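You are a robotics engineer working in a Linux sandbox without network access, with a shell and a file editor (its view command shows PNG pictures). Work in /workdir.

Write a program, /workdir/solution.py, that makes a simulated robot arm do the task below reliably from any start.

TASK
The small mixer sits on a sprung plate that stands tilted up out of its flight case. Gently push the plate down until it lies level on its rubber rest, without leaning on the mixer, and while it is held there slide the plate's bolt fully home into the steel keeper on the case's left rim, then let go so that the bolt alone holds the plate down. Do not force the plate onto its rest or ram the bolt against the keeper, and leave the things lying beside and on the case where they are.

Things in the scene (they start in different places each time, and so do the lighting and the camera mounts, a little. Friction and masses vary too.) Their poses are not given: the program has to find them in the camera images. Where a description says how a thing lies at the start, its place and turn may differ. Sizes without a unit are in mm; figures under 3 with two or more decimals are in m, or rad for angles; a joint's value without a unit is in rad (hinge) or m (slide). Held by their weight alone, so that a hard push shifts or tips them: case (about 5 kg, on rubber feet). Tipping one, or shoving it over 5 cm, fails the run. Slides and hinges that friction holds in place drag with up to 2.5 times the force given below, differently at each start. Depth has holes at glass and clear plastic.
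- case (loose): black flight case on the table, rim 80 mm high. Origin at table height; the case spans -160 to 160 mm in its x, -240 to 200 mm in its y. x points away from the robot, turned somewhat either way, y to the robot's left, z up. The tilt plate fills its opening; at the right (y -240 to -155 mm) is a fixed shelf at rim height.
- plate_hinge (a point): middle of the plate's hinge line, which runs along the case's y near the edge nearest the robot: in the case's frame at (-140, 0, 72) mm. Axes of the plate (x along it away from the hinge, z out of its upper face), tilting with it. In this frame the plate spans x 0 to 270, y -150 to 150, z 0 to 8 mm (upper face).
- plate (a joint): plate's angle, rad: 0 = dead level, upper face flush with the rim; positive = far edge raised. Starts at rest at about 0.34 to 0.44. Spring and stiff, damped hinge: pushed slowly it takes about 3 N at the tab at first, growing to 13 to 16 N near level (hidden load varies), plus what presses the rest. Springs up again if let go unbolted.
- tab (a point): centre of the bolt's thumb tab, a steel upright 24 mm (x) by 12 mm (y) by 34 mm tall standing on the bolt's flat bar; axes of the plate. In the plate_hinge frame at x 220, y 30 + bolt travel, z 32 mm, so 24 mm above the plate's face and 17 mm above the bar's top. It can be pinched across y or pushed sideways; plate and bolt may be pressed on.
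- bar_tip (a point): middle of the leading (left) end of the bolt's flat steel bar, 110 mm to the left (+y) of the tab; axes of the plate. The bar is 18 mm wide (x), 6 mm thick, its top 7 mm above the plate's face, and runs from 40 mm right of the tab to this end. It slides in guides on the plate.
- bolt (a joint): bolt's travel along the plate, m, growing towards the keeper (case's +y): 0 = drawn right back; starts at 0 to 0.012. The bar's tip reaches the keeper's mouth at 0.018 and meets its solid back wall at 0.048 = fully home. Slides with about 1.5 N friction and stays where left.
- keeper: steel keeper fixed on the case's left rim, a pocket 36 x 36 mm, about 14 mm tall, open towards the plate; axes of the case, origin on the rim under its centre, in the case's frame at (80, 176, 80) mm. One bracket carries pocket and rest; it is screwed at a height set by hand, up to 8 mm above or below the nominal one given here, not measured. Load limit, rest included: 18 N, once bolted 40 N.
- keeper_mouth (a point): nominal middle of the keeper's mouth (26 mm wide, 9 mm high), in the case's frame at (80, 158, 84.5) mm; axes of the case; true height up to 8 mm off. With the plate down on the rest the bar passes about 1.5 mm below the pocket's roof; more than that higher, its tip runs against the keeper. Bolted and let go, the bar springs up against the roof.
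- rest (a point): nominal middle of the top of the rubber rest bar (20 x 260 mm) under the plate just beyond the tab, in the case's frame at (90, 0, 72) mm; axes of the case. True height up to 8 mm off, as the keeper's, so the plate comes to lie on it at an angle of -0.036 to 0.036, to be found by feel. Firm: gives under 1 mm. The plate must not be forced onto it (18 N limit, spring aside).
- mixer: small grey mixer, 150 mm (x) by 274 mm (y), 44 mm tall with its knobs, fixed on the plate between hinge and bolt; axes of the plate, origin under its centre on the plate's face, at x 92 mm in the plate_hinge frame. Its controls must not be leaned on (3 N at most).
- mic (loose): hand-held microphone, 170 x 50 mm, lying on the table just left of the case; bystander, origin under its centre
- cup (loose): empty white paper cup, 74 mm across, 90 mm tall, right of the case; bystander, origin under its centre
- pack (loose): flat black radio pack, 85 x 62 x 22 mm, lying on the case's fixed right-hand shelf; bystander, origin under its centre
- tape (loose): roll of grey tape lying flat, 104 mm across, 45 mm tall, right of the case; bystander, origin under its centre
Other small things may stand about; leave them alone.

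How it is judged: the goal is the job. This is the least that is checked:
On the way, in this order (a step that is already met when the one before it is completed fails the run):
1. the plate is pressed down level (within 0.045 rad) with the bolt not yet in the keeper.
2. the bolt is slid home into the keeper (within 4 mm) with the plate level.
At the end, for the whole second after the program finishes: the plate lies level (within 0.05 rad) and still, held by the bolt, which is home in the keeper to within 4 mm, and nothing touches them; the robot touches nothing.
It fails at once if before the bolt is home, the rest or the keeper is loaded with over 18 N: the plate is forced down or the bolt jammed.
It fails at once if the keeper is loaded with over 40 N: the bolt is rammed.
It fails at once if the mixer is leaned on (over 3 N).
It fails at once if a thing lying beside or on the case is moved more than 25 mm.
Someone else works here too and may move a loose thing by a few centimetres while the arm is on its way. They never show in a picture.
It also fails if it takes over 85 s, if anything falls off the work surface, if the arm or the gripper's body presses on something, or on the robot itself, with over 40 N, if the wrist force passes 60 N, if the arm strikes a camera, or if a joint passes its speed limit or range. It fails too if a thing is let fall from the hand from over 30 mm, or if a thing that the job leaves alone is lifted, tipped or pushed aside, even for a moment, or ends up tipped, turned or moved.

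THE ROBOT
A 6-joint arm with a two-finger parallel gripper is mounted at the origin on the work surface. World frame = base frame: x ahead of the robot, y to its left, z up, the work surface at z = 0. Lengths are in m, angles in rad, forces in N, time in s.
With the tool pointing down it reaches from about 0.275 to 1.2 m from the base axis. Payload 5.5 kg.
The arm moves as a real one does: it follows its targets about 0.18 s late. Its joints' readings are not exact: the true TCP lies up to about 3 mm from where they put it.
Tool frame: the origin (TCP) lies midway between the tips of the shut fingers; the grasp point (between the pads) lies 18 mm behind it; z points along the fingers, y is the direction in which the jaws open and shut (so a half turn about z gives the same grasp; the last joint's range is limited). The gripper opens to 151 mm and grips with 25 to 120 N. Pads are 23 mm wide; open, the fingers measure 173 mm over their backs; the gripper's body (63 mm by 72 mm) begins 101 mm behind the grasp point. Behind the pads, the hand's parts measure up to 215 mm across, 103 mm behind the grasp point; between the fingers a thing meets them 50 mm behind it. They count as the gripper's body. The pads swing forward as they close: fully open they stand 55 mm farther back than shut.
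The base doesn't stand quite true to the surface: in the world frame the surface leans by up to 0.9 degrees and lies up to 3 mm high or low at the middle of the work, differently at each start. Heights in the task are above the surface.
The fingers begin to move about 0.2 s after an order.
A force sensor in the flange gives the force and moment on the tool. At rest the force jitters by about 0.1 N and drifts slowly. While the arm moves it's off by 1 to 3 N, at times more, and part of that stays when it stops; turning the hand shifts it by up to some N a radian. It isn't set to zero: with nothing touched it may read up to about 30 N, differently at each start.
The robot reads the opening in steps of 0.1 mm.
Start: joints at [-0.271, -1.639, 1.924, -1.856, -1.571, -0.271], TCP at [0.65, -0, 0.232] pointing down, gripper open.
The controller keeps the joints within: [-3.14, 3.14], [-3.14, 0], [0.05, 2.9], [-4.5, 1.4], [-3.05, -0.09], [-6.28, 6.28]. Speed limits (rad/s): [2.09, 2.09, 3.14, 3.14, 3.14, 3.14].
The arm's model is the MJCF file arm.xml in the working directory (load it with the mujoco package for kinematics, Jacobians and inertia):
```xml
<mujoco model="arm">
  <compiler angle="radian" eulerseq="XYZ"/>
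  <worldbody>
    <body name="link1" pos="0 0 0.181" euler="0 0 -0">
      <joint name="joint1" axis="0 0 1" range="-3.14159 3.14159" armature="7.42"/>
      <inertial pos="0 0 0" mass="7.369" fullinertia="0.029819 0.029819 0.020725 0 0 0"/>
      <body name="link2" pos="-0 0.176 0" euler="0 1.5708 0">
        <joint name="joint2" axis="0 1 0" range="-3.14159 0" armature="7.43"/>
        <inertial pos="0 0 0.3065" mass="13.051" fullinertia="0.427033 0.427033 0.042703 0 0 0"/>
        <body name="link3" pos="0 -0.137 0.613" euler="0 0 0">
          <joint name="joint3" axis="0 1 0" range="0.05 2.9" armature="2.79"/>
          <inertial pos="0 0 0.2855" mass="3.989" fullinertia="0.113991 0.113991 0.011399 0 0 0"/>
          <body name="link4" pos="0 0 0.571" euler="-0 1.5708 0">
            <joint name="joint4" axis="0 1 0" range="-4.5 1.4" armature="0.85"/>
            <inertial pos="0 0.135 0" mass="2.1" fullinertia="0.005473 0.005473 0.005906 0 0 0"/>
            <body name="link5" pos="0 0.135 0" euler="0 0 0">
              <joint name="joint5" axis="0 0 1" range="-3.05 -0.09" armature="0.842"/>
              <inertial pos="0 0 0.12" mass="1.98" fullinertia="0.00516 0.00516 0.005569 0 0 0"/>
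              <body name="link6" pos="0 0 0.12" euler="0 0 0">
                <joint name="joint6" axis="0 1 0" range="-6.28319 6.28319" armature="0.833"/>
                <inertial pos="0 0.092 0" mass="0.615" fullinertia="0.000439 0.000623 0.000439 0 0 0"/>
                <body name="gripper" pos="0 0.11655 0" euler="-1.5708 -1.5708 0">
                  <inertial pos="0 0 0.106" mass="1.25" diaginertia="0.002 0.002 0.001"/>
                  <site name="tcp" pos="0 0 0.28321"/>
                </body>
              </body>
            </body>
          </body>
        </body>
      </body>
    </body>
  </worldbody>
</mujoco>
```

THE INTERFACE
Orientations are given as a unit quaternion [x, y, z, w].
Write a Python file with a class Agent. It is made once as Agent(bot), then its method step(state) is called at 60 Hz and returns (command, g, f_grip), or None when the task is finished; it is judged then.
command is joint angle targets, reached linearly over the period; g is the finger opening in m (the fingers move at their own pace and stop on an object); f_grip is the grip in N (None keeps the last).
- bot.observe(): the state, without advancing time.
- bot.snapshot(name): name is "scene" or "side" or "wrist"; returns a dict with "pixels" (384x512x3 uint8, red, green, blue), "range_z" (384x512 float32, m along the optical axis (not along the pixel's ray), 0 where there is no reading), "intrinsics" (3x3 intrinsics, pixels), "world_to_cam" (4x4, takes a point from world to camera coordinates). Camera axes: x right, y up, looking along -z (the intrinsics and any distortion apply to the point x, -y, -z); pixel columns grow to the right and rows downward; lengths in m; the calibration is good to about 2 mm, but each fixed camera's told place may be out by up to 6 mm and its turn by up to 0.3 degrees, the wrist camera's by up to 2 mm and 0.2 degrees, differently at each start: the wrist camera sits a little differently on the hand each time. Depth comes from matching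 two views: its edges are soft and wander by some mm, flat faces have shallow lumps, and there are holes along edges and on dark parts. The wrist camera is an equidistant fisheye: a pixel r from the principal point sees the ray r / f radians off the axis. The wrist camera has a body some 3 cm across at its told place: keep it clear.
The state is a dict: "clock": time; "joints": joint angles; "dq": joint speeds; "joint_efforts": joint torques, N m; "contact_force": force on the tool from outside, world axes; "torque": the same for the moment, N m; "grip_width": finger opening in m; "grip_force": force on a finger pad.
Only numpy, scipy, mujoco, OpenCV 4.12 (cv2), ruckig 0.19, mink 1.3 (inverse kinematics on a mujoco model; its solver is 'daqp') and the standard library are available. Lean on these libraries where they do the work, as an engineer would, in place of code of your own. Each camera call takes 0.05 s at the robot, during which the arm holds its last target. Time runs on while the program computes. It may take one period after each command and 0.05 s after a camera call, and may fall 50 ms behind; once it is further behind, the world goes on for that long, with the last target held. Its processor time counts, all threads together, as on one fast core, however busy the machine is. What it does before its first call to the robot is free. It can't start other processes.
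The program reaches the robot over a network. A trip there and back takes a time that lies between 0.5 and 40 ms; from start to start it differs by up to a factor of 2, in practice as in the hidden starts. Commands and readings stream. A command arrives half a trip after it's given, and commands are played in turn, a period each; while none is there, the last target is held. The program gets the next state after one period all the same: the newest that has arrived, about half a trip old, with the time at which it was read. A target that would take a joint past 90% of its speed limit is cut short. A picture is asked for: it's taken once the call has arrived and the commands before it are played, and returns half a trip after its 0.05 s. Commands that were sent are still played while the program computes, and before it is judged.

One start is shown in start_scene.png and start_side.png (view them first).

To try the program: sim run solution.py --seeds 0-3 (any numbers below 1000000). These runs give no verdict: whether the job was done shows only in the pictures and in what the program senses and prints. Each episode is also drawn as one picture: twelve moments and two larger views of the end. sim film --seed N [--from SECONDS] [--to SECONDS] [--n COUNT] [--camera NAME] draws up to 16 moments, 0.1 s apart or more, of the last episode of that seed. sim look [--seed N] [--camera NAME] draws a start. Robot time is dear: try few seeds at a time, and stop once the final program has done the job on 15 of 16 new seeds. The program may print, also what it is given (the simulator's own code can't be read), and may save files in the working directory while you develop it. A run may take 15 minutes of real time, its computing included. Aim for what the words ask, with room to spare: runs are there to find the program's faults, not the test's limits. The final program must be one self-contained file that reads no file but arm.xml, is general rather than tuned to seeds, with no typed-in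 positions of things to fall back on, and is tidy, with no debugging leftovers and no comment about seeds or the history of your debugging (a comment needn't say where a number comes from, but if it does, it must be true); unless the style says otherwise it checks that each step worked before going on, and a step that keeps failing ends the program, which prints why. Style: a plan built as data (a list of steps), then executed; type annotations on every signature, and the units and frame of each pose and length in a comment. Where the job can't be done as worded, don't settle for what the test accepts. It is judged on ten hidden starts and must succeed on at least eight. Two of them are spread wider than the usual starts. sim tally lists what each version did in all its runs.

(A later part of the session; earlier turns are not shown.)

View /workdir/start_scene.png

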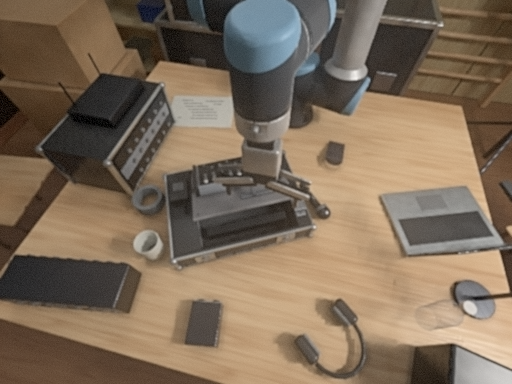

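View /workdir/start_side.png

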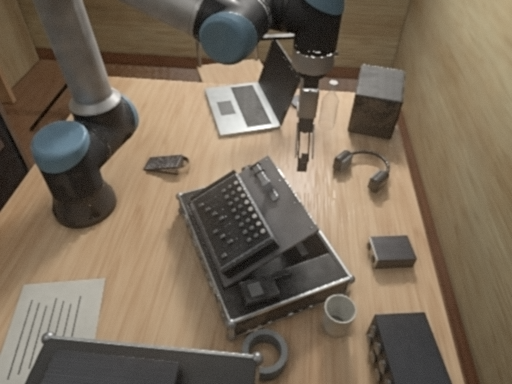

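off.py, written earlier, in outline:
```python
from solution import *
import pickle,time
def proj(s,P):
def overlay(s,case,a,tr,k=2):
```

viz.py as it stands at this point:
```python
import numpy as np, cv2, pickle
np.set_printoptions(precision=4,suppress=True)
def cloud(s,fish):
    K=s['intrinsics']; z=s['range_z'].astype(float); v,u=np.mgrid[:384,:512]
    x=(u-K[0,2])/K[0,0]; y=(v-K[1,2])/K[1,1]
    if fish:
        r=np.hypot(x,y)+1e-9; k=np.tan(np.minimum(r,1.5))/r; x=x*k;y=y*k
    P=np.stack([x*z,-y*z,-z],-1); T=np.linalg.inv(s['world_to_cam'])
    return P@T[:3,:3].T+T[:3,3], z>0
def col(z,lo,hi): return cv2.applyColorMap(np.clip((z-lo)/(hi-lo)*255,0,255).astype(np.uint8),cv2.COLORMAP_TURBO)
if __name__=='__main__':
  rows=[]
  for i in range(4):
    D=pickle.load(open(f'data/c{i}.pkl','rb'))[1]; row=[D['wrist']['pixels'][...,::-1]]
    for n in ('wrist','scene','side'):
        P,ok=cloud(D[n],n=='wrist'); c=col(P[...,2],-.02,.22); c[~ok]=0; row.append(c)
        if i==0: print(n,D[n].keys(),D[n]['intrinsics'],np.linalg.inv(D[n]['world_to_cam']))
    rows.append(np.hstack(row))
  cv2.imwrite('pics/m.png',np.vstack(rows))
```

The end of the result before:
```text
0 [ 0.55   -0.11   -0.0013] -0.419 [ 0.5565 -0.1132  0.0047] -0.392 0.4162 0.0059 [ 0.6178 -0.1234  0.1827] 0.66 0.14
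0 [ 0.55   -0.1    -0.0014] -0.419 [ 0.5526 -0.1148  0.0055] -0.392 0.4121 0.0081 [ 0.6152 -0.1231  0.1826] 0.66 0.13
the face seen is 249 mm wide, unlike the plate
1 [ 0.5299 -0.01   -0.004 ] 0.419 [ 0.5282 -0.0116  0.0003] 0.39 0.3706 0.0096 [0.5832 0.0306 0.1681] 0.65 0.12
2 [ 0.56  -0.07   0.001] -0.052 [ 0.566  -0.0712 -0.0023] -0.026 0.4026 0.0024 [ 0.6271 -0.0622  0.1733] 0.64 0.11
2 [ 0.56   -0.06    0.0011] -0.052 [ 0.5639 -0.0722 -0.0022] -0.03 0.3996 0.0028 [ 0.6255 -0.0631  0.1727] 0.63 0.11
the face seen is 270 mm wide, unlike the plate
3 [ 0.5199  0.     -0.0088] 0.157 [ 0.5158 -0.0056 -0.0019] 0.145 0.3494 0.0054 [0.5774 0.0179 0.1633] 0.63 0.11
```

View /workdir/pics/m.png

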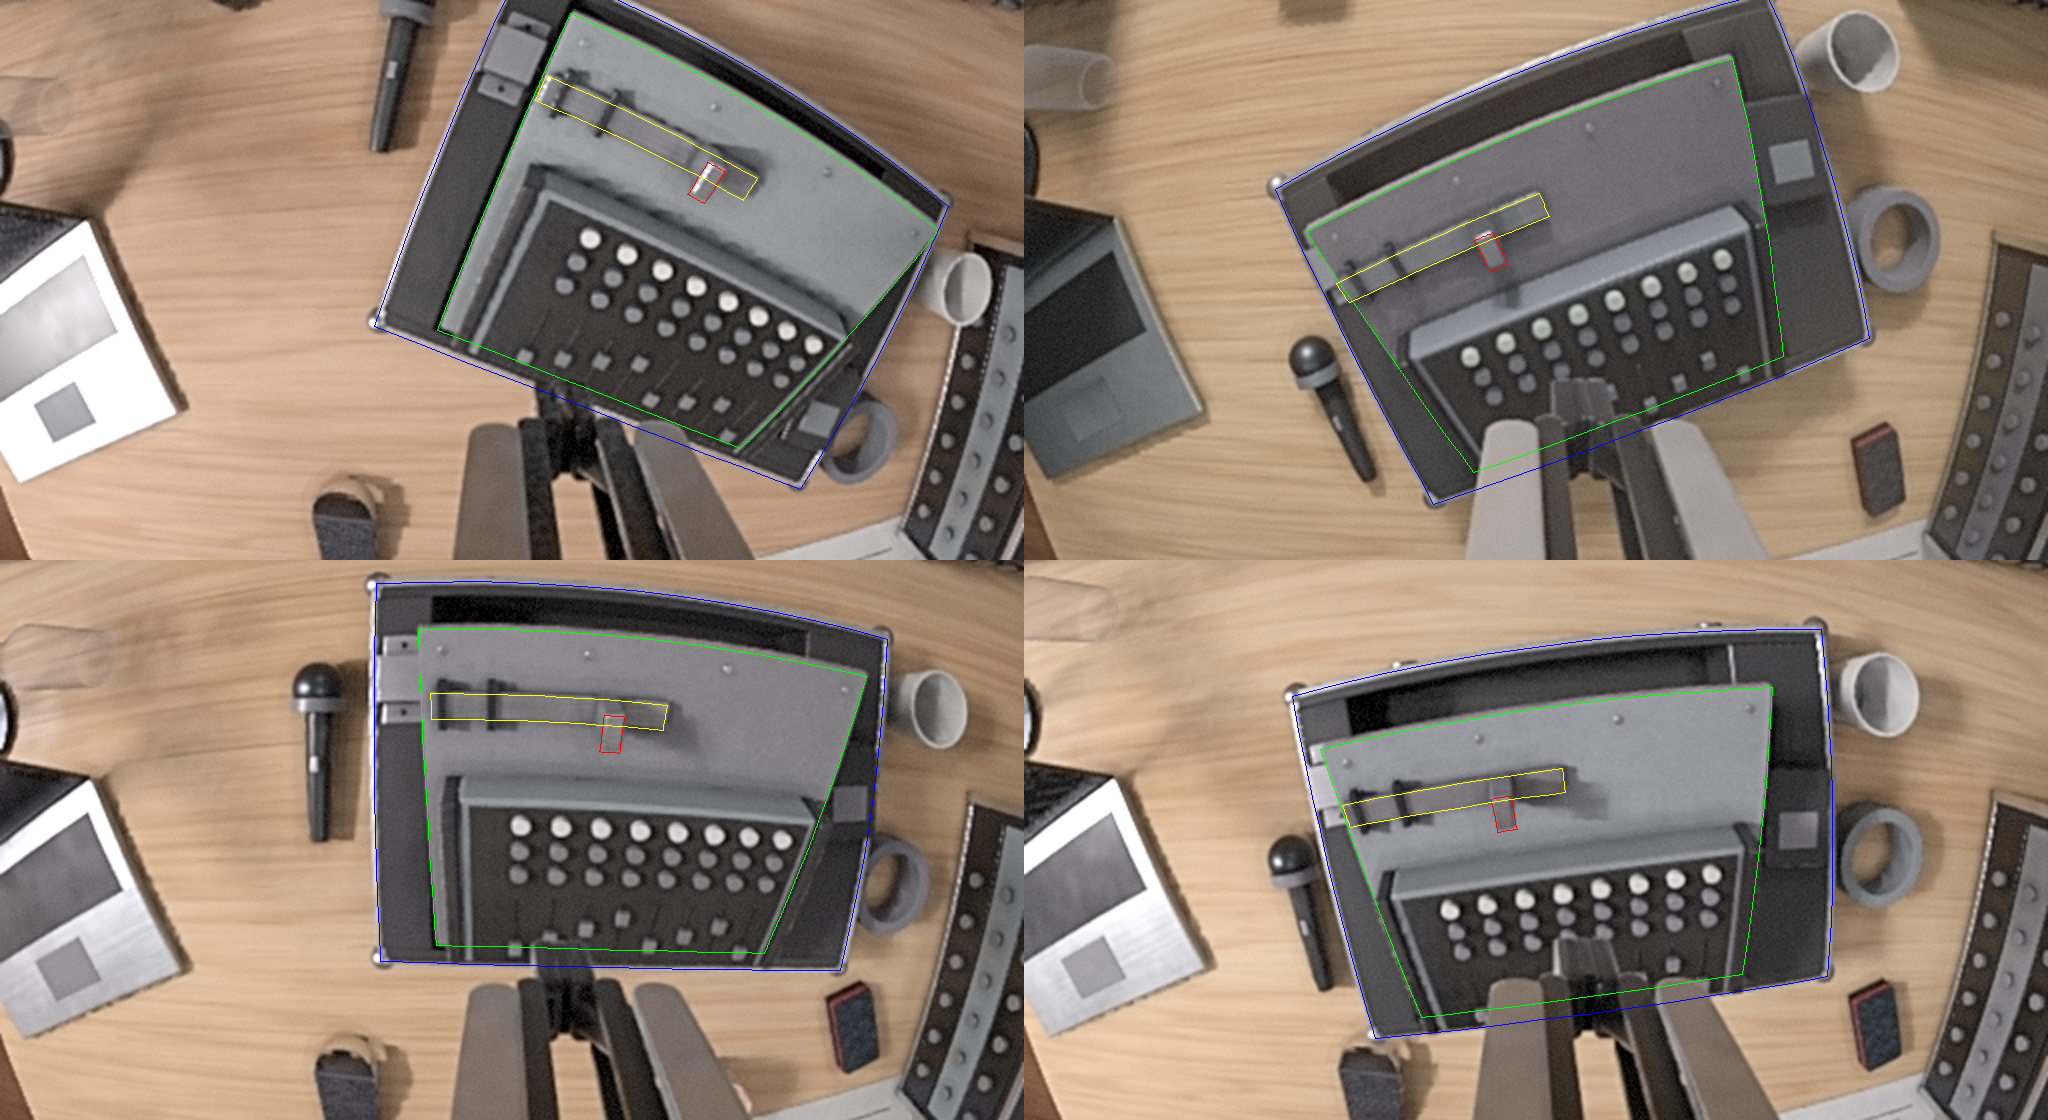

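```bash
cd /workdir; cat > tail.txt <<'E'

import pickle, time as _t
class _Bot:
    def __init__(s,b,a): s.b=b; s.shots=[]; s.a=a
    def snapshot(s,n):
        r=s.b.snapshot(n); s.shots.append((n,s.a.arm.state['clock'],r)); return r
class Agent:
    def __init__(s,bot):
        cv2.setNumThreads(1)
        s.arm=Arm(); s.bot=_Bot(bot,s); s.job=Job(s.bot,s.arm); s.log=[]; s.ph=0
        def wrap(i,f):
            def g(j):
                s.ph=i; print(f"[{s.arm.state['clock']:.1f}] {f.__name__}"); yield from f(j)
            return g
        s.commands=execute([Step(p.name,wrap(i,p.action),p.resume,p.recovery,p.tries) for i,p in enumerate(PLAN)],s.job)
    def step(s,st):
        s.arm.sense(st); c=next(s.commands,None); j=s.job
        s.log.append(np.r_[st['clock'],s.ph,j.angle,j.place(),j.load(),st['joints'],st['grip_width']])
        if c is None:
            n='data/r_%d.pkl'%int(abs(s.log[0][9])*1e9%1e5); print(n)
            pickle.dump(dict(log=np.array(s.log),shots=s.bot.shots,case=j.case,tilt=j.tilt,travel=j.travel,spring=j.spring),open(n,'wb'))
        return c
E
cat > plot.py <<'E'
import sys,pickle,numpy as np,cv2,mujoco
m=mujoco.MjModel.from_xml_path('arm.xml');d=mujoco.MjData(m)
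def load(f):
    D=pickle.load(open(f,'rb'));L=D['log'];P=[]
    for r in L: d.qpos[:]=r[9:15];mujoco.mj_kinematics(m,d);P.append((d.site_xpos[0]-D['case'][:3,3])@D['case'][:3,:3])
    return D,L,np.array(P)
if __name__=='__main__':
  ims=[]
  for f in sys.argv[1:]:
    D,L,P=load(f);im=np.full((420,1700,3),255,np.uint8);T=L[-1,0];X=lambda t:t/T*1650+40;Y=lambda v:280-v*10
    for v in range(-10,30,5): cv2.line(im,(40,Y(v)),(1700,Y(v)),(210,)*3);cv2.putText(im,str(v),(0,Y(v)),0,.5,(0,0,0))
    for t in range(0,int(T),2): cv2.putText(im,str(t),(int(X(t)),415),0,.45,(0,0,0))
    for i in np.nonzero(np.diff(L[:,1]))[0]: cv2.line(im,(int(X(L[i,0])),0),(int(X(L[i,0])),400),(150,)*3)
    for v,c in((L[:,6],(0,0,255)),(L[:,7],(0,160,0)),(L[:,8],(255,0,0)),(L[:,2]*50,(0,0,0))): cv2.polylines(im,[np.c_[X(L[:,0]),Y(v)].astype(np.int32)],False,c)
    ims.append(im)
  cv2.imwrite('pics/p.png',np.vstack(ims))
E
cat solution.py tail.txt > dev.py; sim run dev.py --seeds 0; python plot.py data/r_*.pkl
```

View /workdir/pics/p.png

```text
seed 0: ran (45.07 s, 0.21 s of it while the program computed)
  peaks (forces smoothed over 0.04 s; joint_speed as a share of its limit): {'wrist_N': 18.24, 'joint_speed': 0.14}
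  printed:
    [0.0] clear_view
    [2.0] find_case
    [2.5] measure_plate
    plate at 0.416 rad, bolt at 6.6 mm
    [4.3] approach_bar
    [8.2] press_plate
    [15.9] seat_plate
    rest felt at 0.006 rad, spring 12.9 N
    [25.9] slide_bolt
    bolt stopped after the hand slid 41.8 mm
    [38.0] let_go
    [40.8] inspect
    plate seen at 0.034 rad, bolt at 47.6 mm
    done: the bolt holds the plate down
    data/r_1754.pkl
seed 0 drawn, picture: /workdir/pics/film_5_0.png
1 run
```

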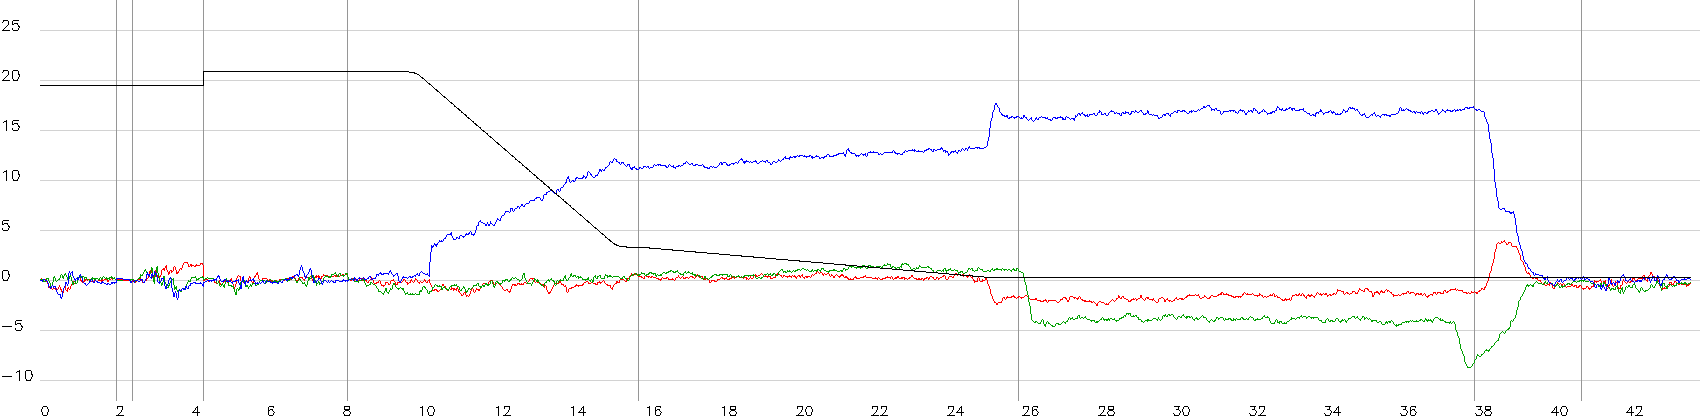

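```bash
cd /workdir; cat > an.py <<'E'
from off import *
from plot import load
import sys
ims=[]
for f in sys.argv[1:]:
  D,L,P=load(f)
  if len(sys.argv)==2:
    for a,b,k in((9.6,10.5,4),(24.8,26.5,5),(37.2,40,6)):
      for i in np.nonzero((L[:,0]>a)&(L[:,0]<b))[0][::k]: print(L[i,0].round(2),(L[i,3:6]*1e3).round(2),(P[i]*1e3).round(2),L[i,6:9].round(1),L[i,15])
  for n,t,s in D['shots']:
    if n!='wrist': continue
    cl=point_cloud(s,True,1)
    if t<L[-1,0]-4:
      try: c,a=refine_case(cl,D['case'],D['tilt'])
      except StepFailed as e: print(e); continue
    else: c=D['case']; a=face_angle(c,fit_face(cl,c@plate_in_case(0)))
    pl=c@plate_in_case(a); x,y,z=to_local(pl,cl).T; top=(abs(x-.22)<.02)&(abs(z-.049)<.004)&between(y,.026,.09)
    nrm=c[:3,:3].T@fit_face(cl,pl)[:3,2]
    X,Y,Z=to_local(c,cl).T; rim=between(X,-.1,.14)&between(Y,-.23,-.165)&(abs(Z-.08)<.008); kp=(abs(X-.08)<.012)&(abs(Y-.178)<.01)&(Z<.11)
    print(round(t,1),c[:3,3],round(a,4),'normal',nrm[:2],'tabx',np.percentile(x[top],[3,97]) if top.sum()>5 else 0,'rim',np.median(Z[rim]).round(4),'keeper',np.median(Z[kp]).round(4) if kp.any() else 0,'table',to_local(fit_table(cl),c[:3,3])[2].round(4))
    ims.append(overlay(s,c,a,D['travel'] if a>.2 else .048)[:600])
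cv2.imwrite('pics/m.png',np.vstack([np.hstack(ims[:2]),np.hstack(ims[2:4])]))
E
python an.py data/r_1754.pkl
```

View /workdir/pics/m.png

View /workdir/pics/film_5_0.png

```text
9.61 [ 59.4   15.58 178.3 ] [ 59.38  15.58 179.44] [-0.1 -1.   0.2] 0.0
9.68 [ 59.4   15.58 178.27] [ 59.38  15.58 178.95] [-0.  -1.4  0.2] 0.0
9.74 [ 59.4   15.58 178.27] [ 59.38  15.58 178.63] [-0.4 -1.3  0.2] 0.0
9.81 [ 59.42  15.58 178.23] [ 59.38  15.58 178.45] [-0.2 -1.4  0.4] 0.0
9.88 [ 59.51  15.58 178.07] [ 59.39  15.58 178.36] [-0.2 -1.4  0.4] 0.0
9.94 [ 59.68  15.58 177.73] [ 59.42  15.58 178.28] [ 0.1 -1.3  0.4] 0.0
10.01 [ 59.95  15.58 177.22] [ 59.49  15.58 178.15] [-0.1 -1.5  0.6] 0.0
10.07 [ 60.3   15.58 176.53] [ 59.61  15.58 177.92] [-0.2 -1.2  0.7] 0.0
10.14 [ 60.72  15.58 175.71] [ 59.81  15.58 177.54] [-0.2 -0.8  0.7] 0.0
10.21 [ 61.17  15.58 174.82] [ 60.09  15.58 177.  ] [-0.  -0.8  0.5] 0.0
10.28 [ 61.62  15.58 173.92] [ 60.43  15.58 176.33] [-0.1 -1.2  0.6] 0.0
10.34 [ 62.06  15.58 173.02] [ 60.8   15.58 175.56] [-0.4 -1.1  2.2] 0.0
10.41 [ 62.5   15.58 172.12] [ 61.22  15.58 174.79] [-1.  -0.8  3.4] 0.0
10.48 [ 62.93  15.58 171.22] [ 61.65  15.58 173.94] [-1.  -0.5  3.5] 0.0
24.81 [84.88 15.58 88.66] [86.15 15.64 90.24] [-0.2  0.9 13.3] 0.0
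24.89 [84.89 15.58 88.54] [86.16 15.64 90.12] [ 0.1  1.1 13.2] 0.0
24.98 [84.9  15.58 88.41] [86.17 15.64 90.  ] [ 0.   1.  13.1] 0.0
25.06 [84.91 15.58 88.29] [86.18 15.64 89.88] [ 0.2  0.9 13.2] 0.0
25.14 [84.92 15.58 88.16] [86.21 15.64 89.79] [-0.6  0.9 14.5] 0.0
25.22 [84.92 15.58 88.19] [86.24 15.63 89.73] [-1.6  1.1 16.3] 0.0
25.31 [84.91 15.58 88.28] [86.25 15.64 89.7 ] [-2.2  1.  17.6] 0.0
25.39 [84.91 15.58 88.31] [86.25 15.63 89.71] [-2.2  1.  17.2] 0.0
25.48 [84.91 15.58 88.31] [86.24 15.64 89.73] [-2.1  1.  16.5] 0.0
25.56 [84.91 15.58 88.31] [86.24 15.64 89.73] [-1.9  1.1 16.3] 0.0
25.64 [84.91 15.58 88.31] [86.23 15.63 89.73] [-1.7  1.  16.2] 0.0
25.72 [84.91 15.58 88.31] [86.24 15.63 89.74] [-1.8  0.9 16.3] 0.0
25.81 [84.91 15.58 88.31] [86.24 15.63 89.74] [-1.6  1.  16.3] 0.0
25.89 [84.91 15.58 88.31] [86.23 15.64 89.74] [-1.8  1.2 16.4] 0.0
25.98 [84.91 15.85 88.31] [86.23 15.64 89.74] [-1.8  0.8 16.2] 0.0
26.06 [84.91 16.18 88.31] [86.24 15.68 89.74] [-1.8  0.4 16.4] 0.0
26.14 [84.91 16.51 88.31] [86.24 15.76 89.74] [-1.6 -0.9 16.2] 0.0
26.22 [84.91 16.85 88.31] [86.24 15.87 89.74] [-1.9 -2.8 16.1] 0.0
26.31 [84.91 17.18 88.3 ] [86.24 16.04 89.74] [-1.9 -4.1 15.9] 0.0
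26.39 [84.91 17.51 88.3 ] [86.24 16.34 89.74] [-1.9 -4.1 16.2] 0.0
26.48 [84.91 17.85 88.3 ] [86.25 16.66 89.74] [-2.1 -4.4 16.3] 0.0
37.21 [84.91 56.91 88.24] [86.37 56.2  89.77] [-1.1 -4.1 16.8] 0.0
37.31 [84.91 57.11 88.24] [86.36 56.41 89.76] [-1.1 -4.3 17. ] 0.0
37.41 [84.91 57.31 88.24] [86.36 56.61 89.76] [-1.  -4.3 16.9] 0.0
37.51 [84.91 57.51 88.24] [86.36 56.78 89.76] [-0.9 -4.7 16.8] 0.0
37.61 [84.91 57.71 88.24] [86.37 56.87 89.76] [-1.  -6.2 17. ] 0.0
37.71 [84.91 57.81 88.24] [86.37 56.94 89.77] [-1.2 -7.5 17.1] 0.0
37.81 [84.91 57.67 88.24] [86.37 57.   89.77] [-1.4 -8.7 17.3] 0.0
37.91 [84.91 57.46 88.24] [86.38 56.98 89.77] [-1.2 -8.7 17.2] 0.0
38.01 [84.91 57.41 88.24] [86.39 56.87 89.77] [-1.2 -8.1 17.1] 0.0
38.11 [84.91 57.41 88.25] [86.39 56.85 89.77] [-1.2 -7.5 17. ] 0.0
38.21 [84.91 57.4  88.34] [86.39 56.84 89.77] [-0.9 -7.4 16.8] 0.0
38.31 [84.91 57.38 88.55] [86.38 56.83 89.79] [-0.5 -7.1 16.1] 0.0
38.41 [84.91 57.33 88.88] [86.35 56.83 89.84] [ 0.6 -7.  14.2] 0.0
38.51 [84.91 57.29 89.27] [86.31 56.82 89.95] [ 1.9 -6.6 11.4] 0.0
38.61 [84.91 57.24 89.66] [86.24 56.82 90.1 ] [ 3.6 -6.   8.1] 0.0
38.71 [84.91 57.19 90.06] [86.2  56.8  90.37] [ 3.8 -5.3  7. ] 0.0
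38.81 [84.91 57.14 90.46] [86.17 56.79 90.73] [ 3.8 -5.3  7. ] 0.0
38.91 [84.91 57.09 90.85] [86.14 56.77 91.1 ] [ 3.7 -4.9  6.8] 0.0
39.01 [84.91 57.04 91.25] [86.11 56.75 91.48] [ 3.3 -4.1  6.8] 0.0
39.11 [84.91 56.99 91.64] [86.05 56.74 91.81] [ 3.4 -3.3  5.2] 0.0
39.21 [84.91 56.95 91.95] [85.79 56.82 91.98] [ 2.4 -1.9  3.4] 0.0
39.31 [84.91 56.93 92.15] [85.51 56.88 92.11] [ 1.6 -1.3  2.1] 0.0
39.41 [84.91 56.92 92.23] [85.29 56.91 92.22] [ 0.7 -0.5  1.4] 0.0
39.51 [84.91 56.91 92.24] [85.13 56.91 92.28] [ 0.2 -0.5  0.8] 0.0
39.61 [84.91 56.9  92.29] [85.06 56.91 92.31] [ 0.2 -0.3  0.5] 0.0
39.71 [84.91 56.79 92.61] [85.02 56.91 92.33] [-0.  -0.4  0.5] -0.0
39.81 [84.91 56.54 93.36] [84.94 56.86 92.43] [-0.4 -0.4  0.3] -0.0
39.91 [84.91 56.16 94.5 ] [84.89 56.72 92.81] [-0.5 -0.3  0.2] 0.0
4.3 [ 0.5541 -0.1162  0.0049] 0.4161 normal [-0.4089 -0.0005] tabx [0.2108 0.2325] rim 0.0794 keeper 0.1009 table -0.0
6.3 [ 0.5549 -0.1163  0.0047] 0.4165 normal [-0.4132 -0.0001] tabx [0.2132 0.2323] rim 0.0795 keeper 0.1007 table 0.0
8.2 [ 0.5552 -0.1162  0.0044] 0.4171 normal [-0.4102 -0.0012] tabx [0.2064 0.2389] rim 0.0795 keeper 0.1002 table -0.0
43.7 [ 0.5541 -0.1162  0.0049] 0.0338 normal [-0.0382 -0.0013] tabx [0.2113 0.2323] rim 0.0789 keeper 0.0992 table 0.0006
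```

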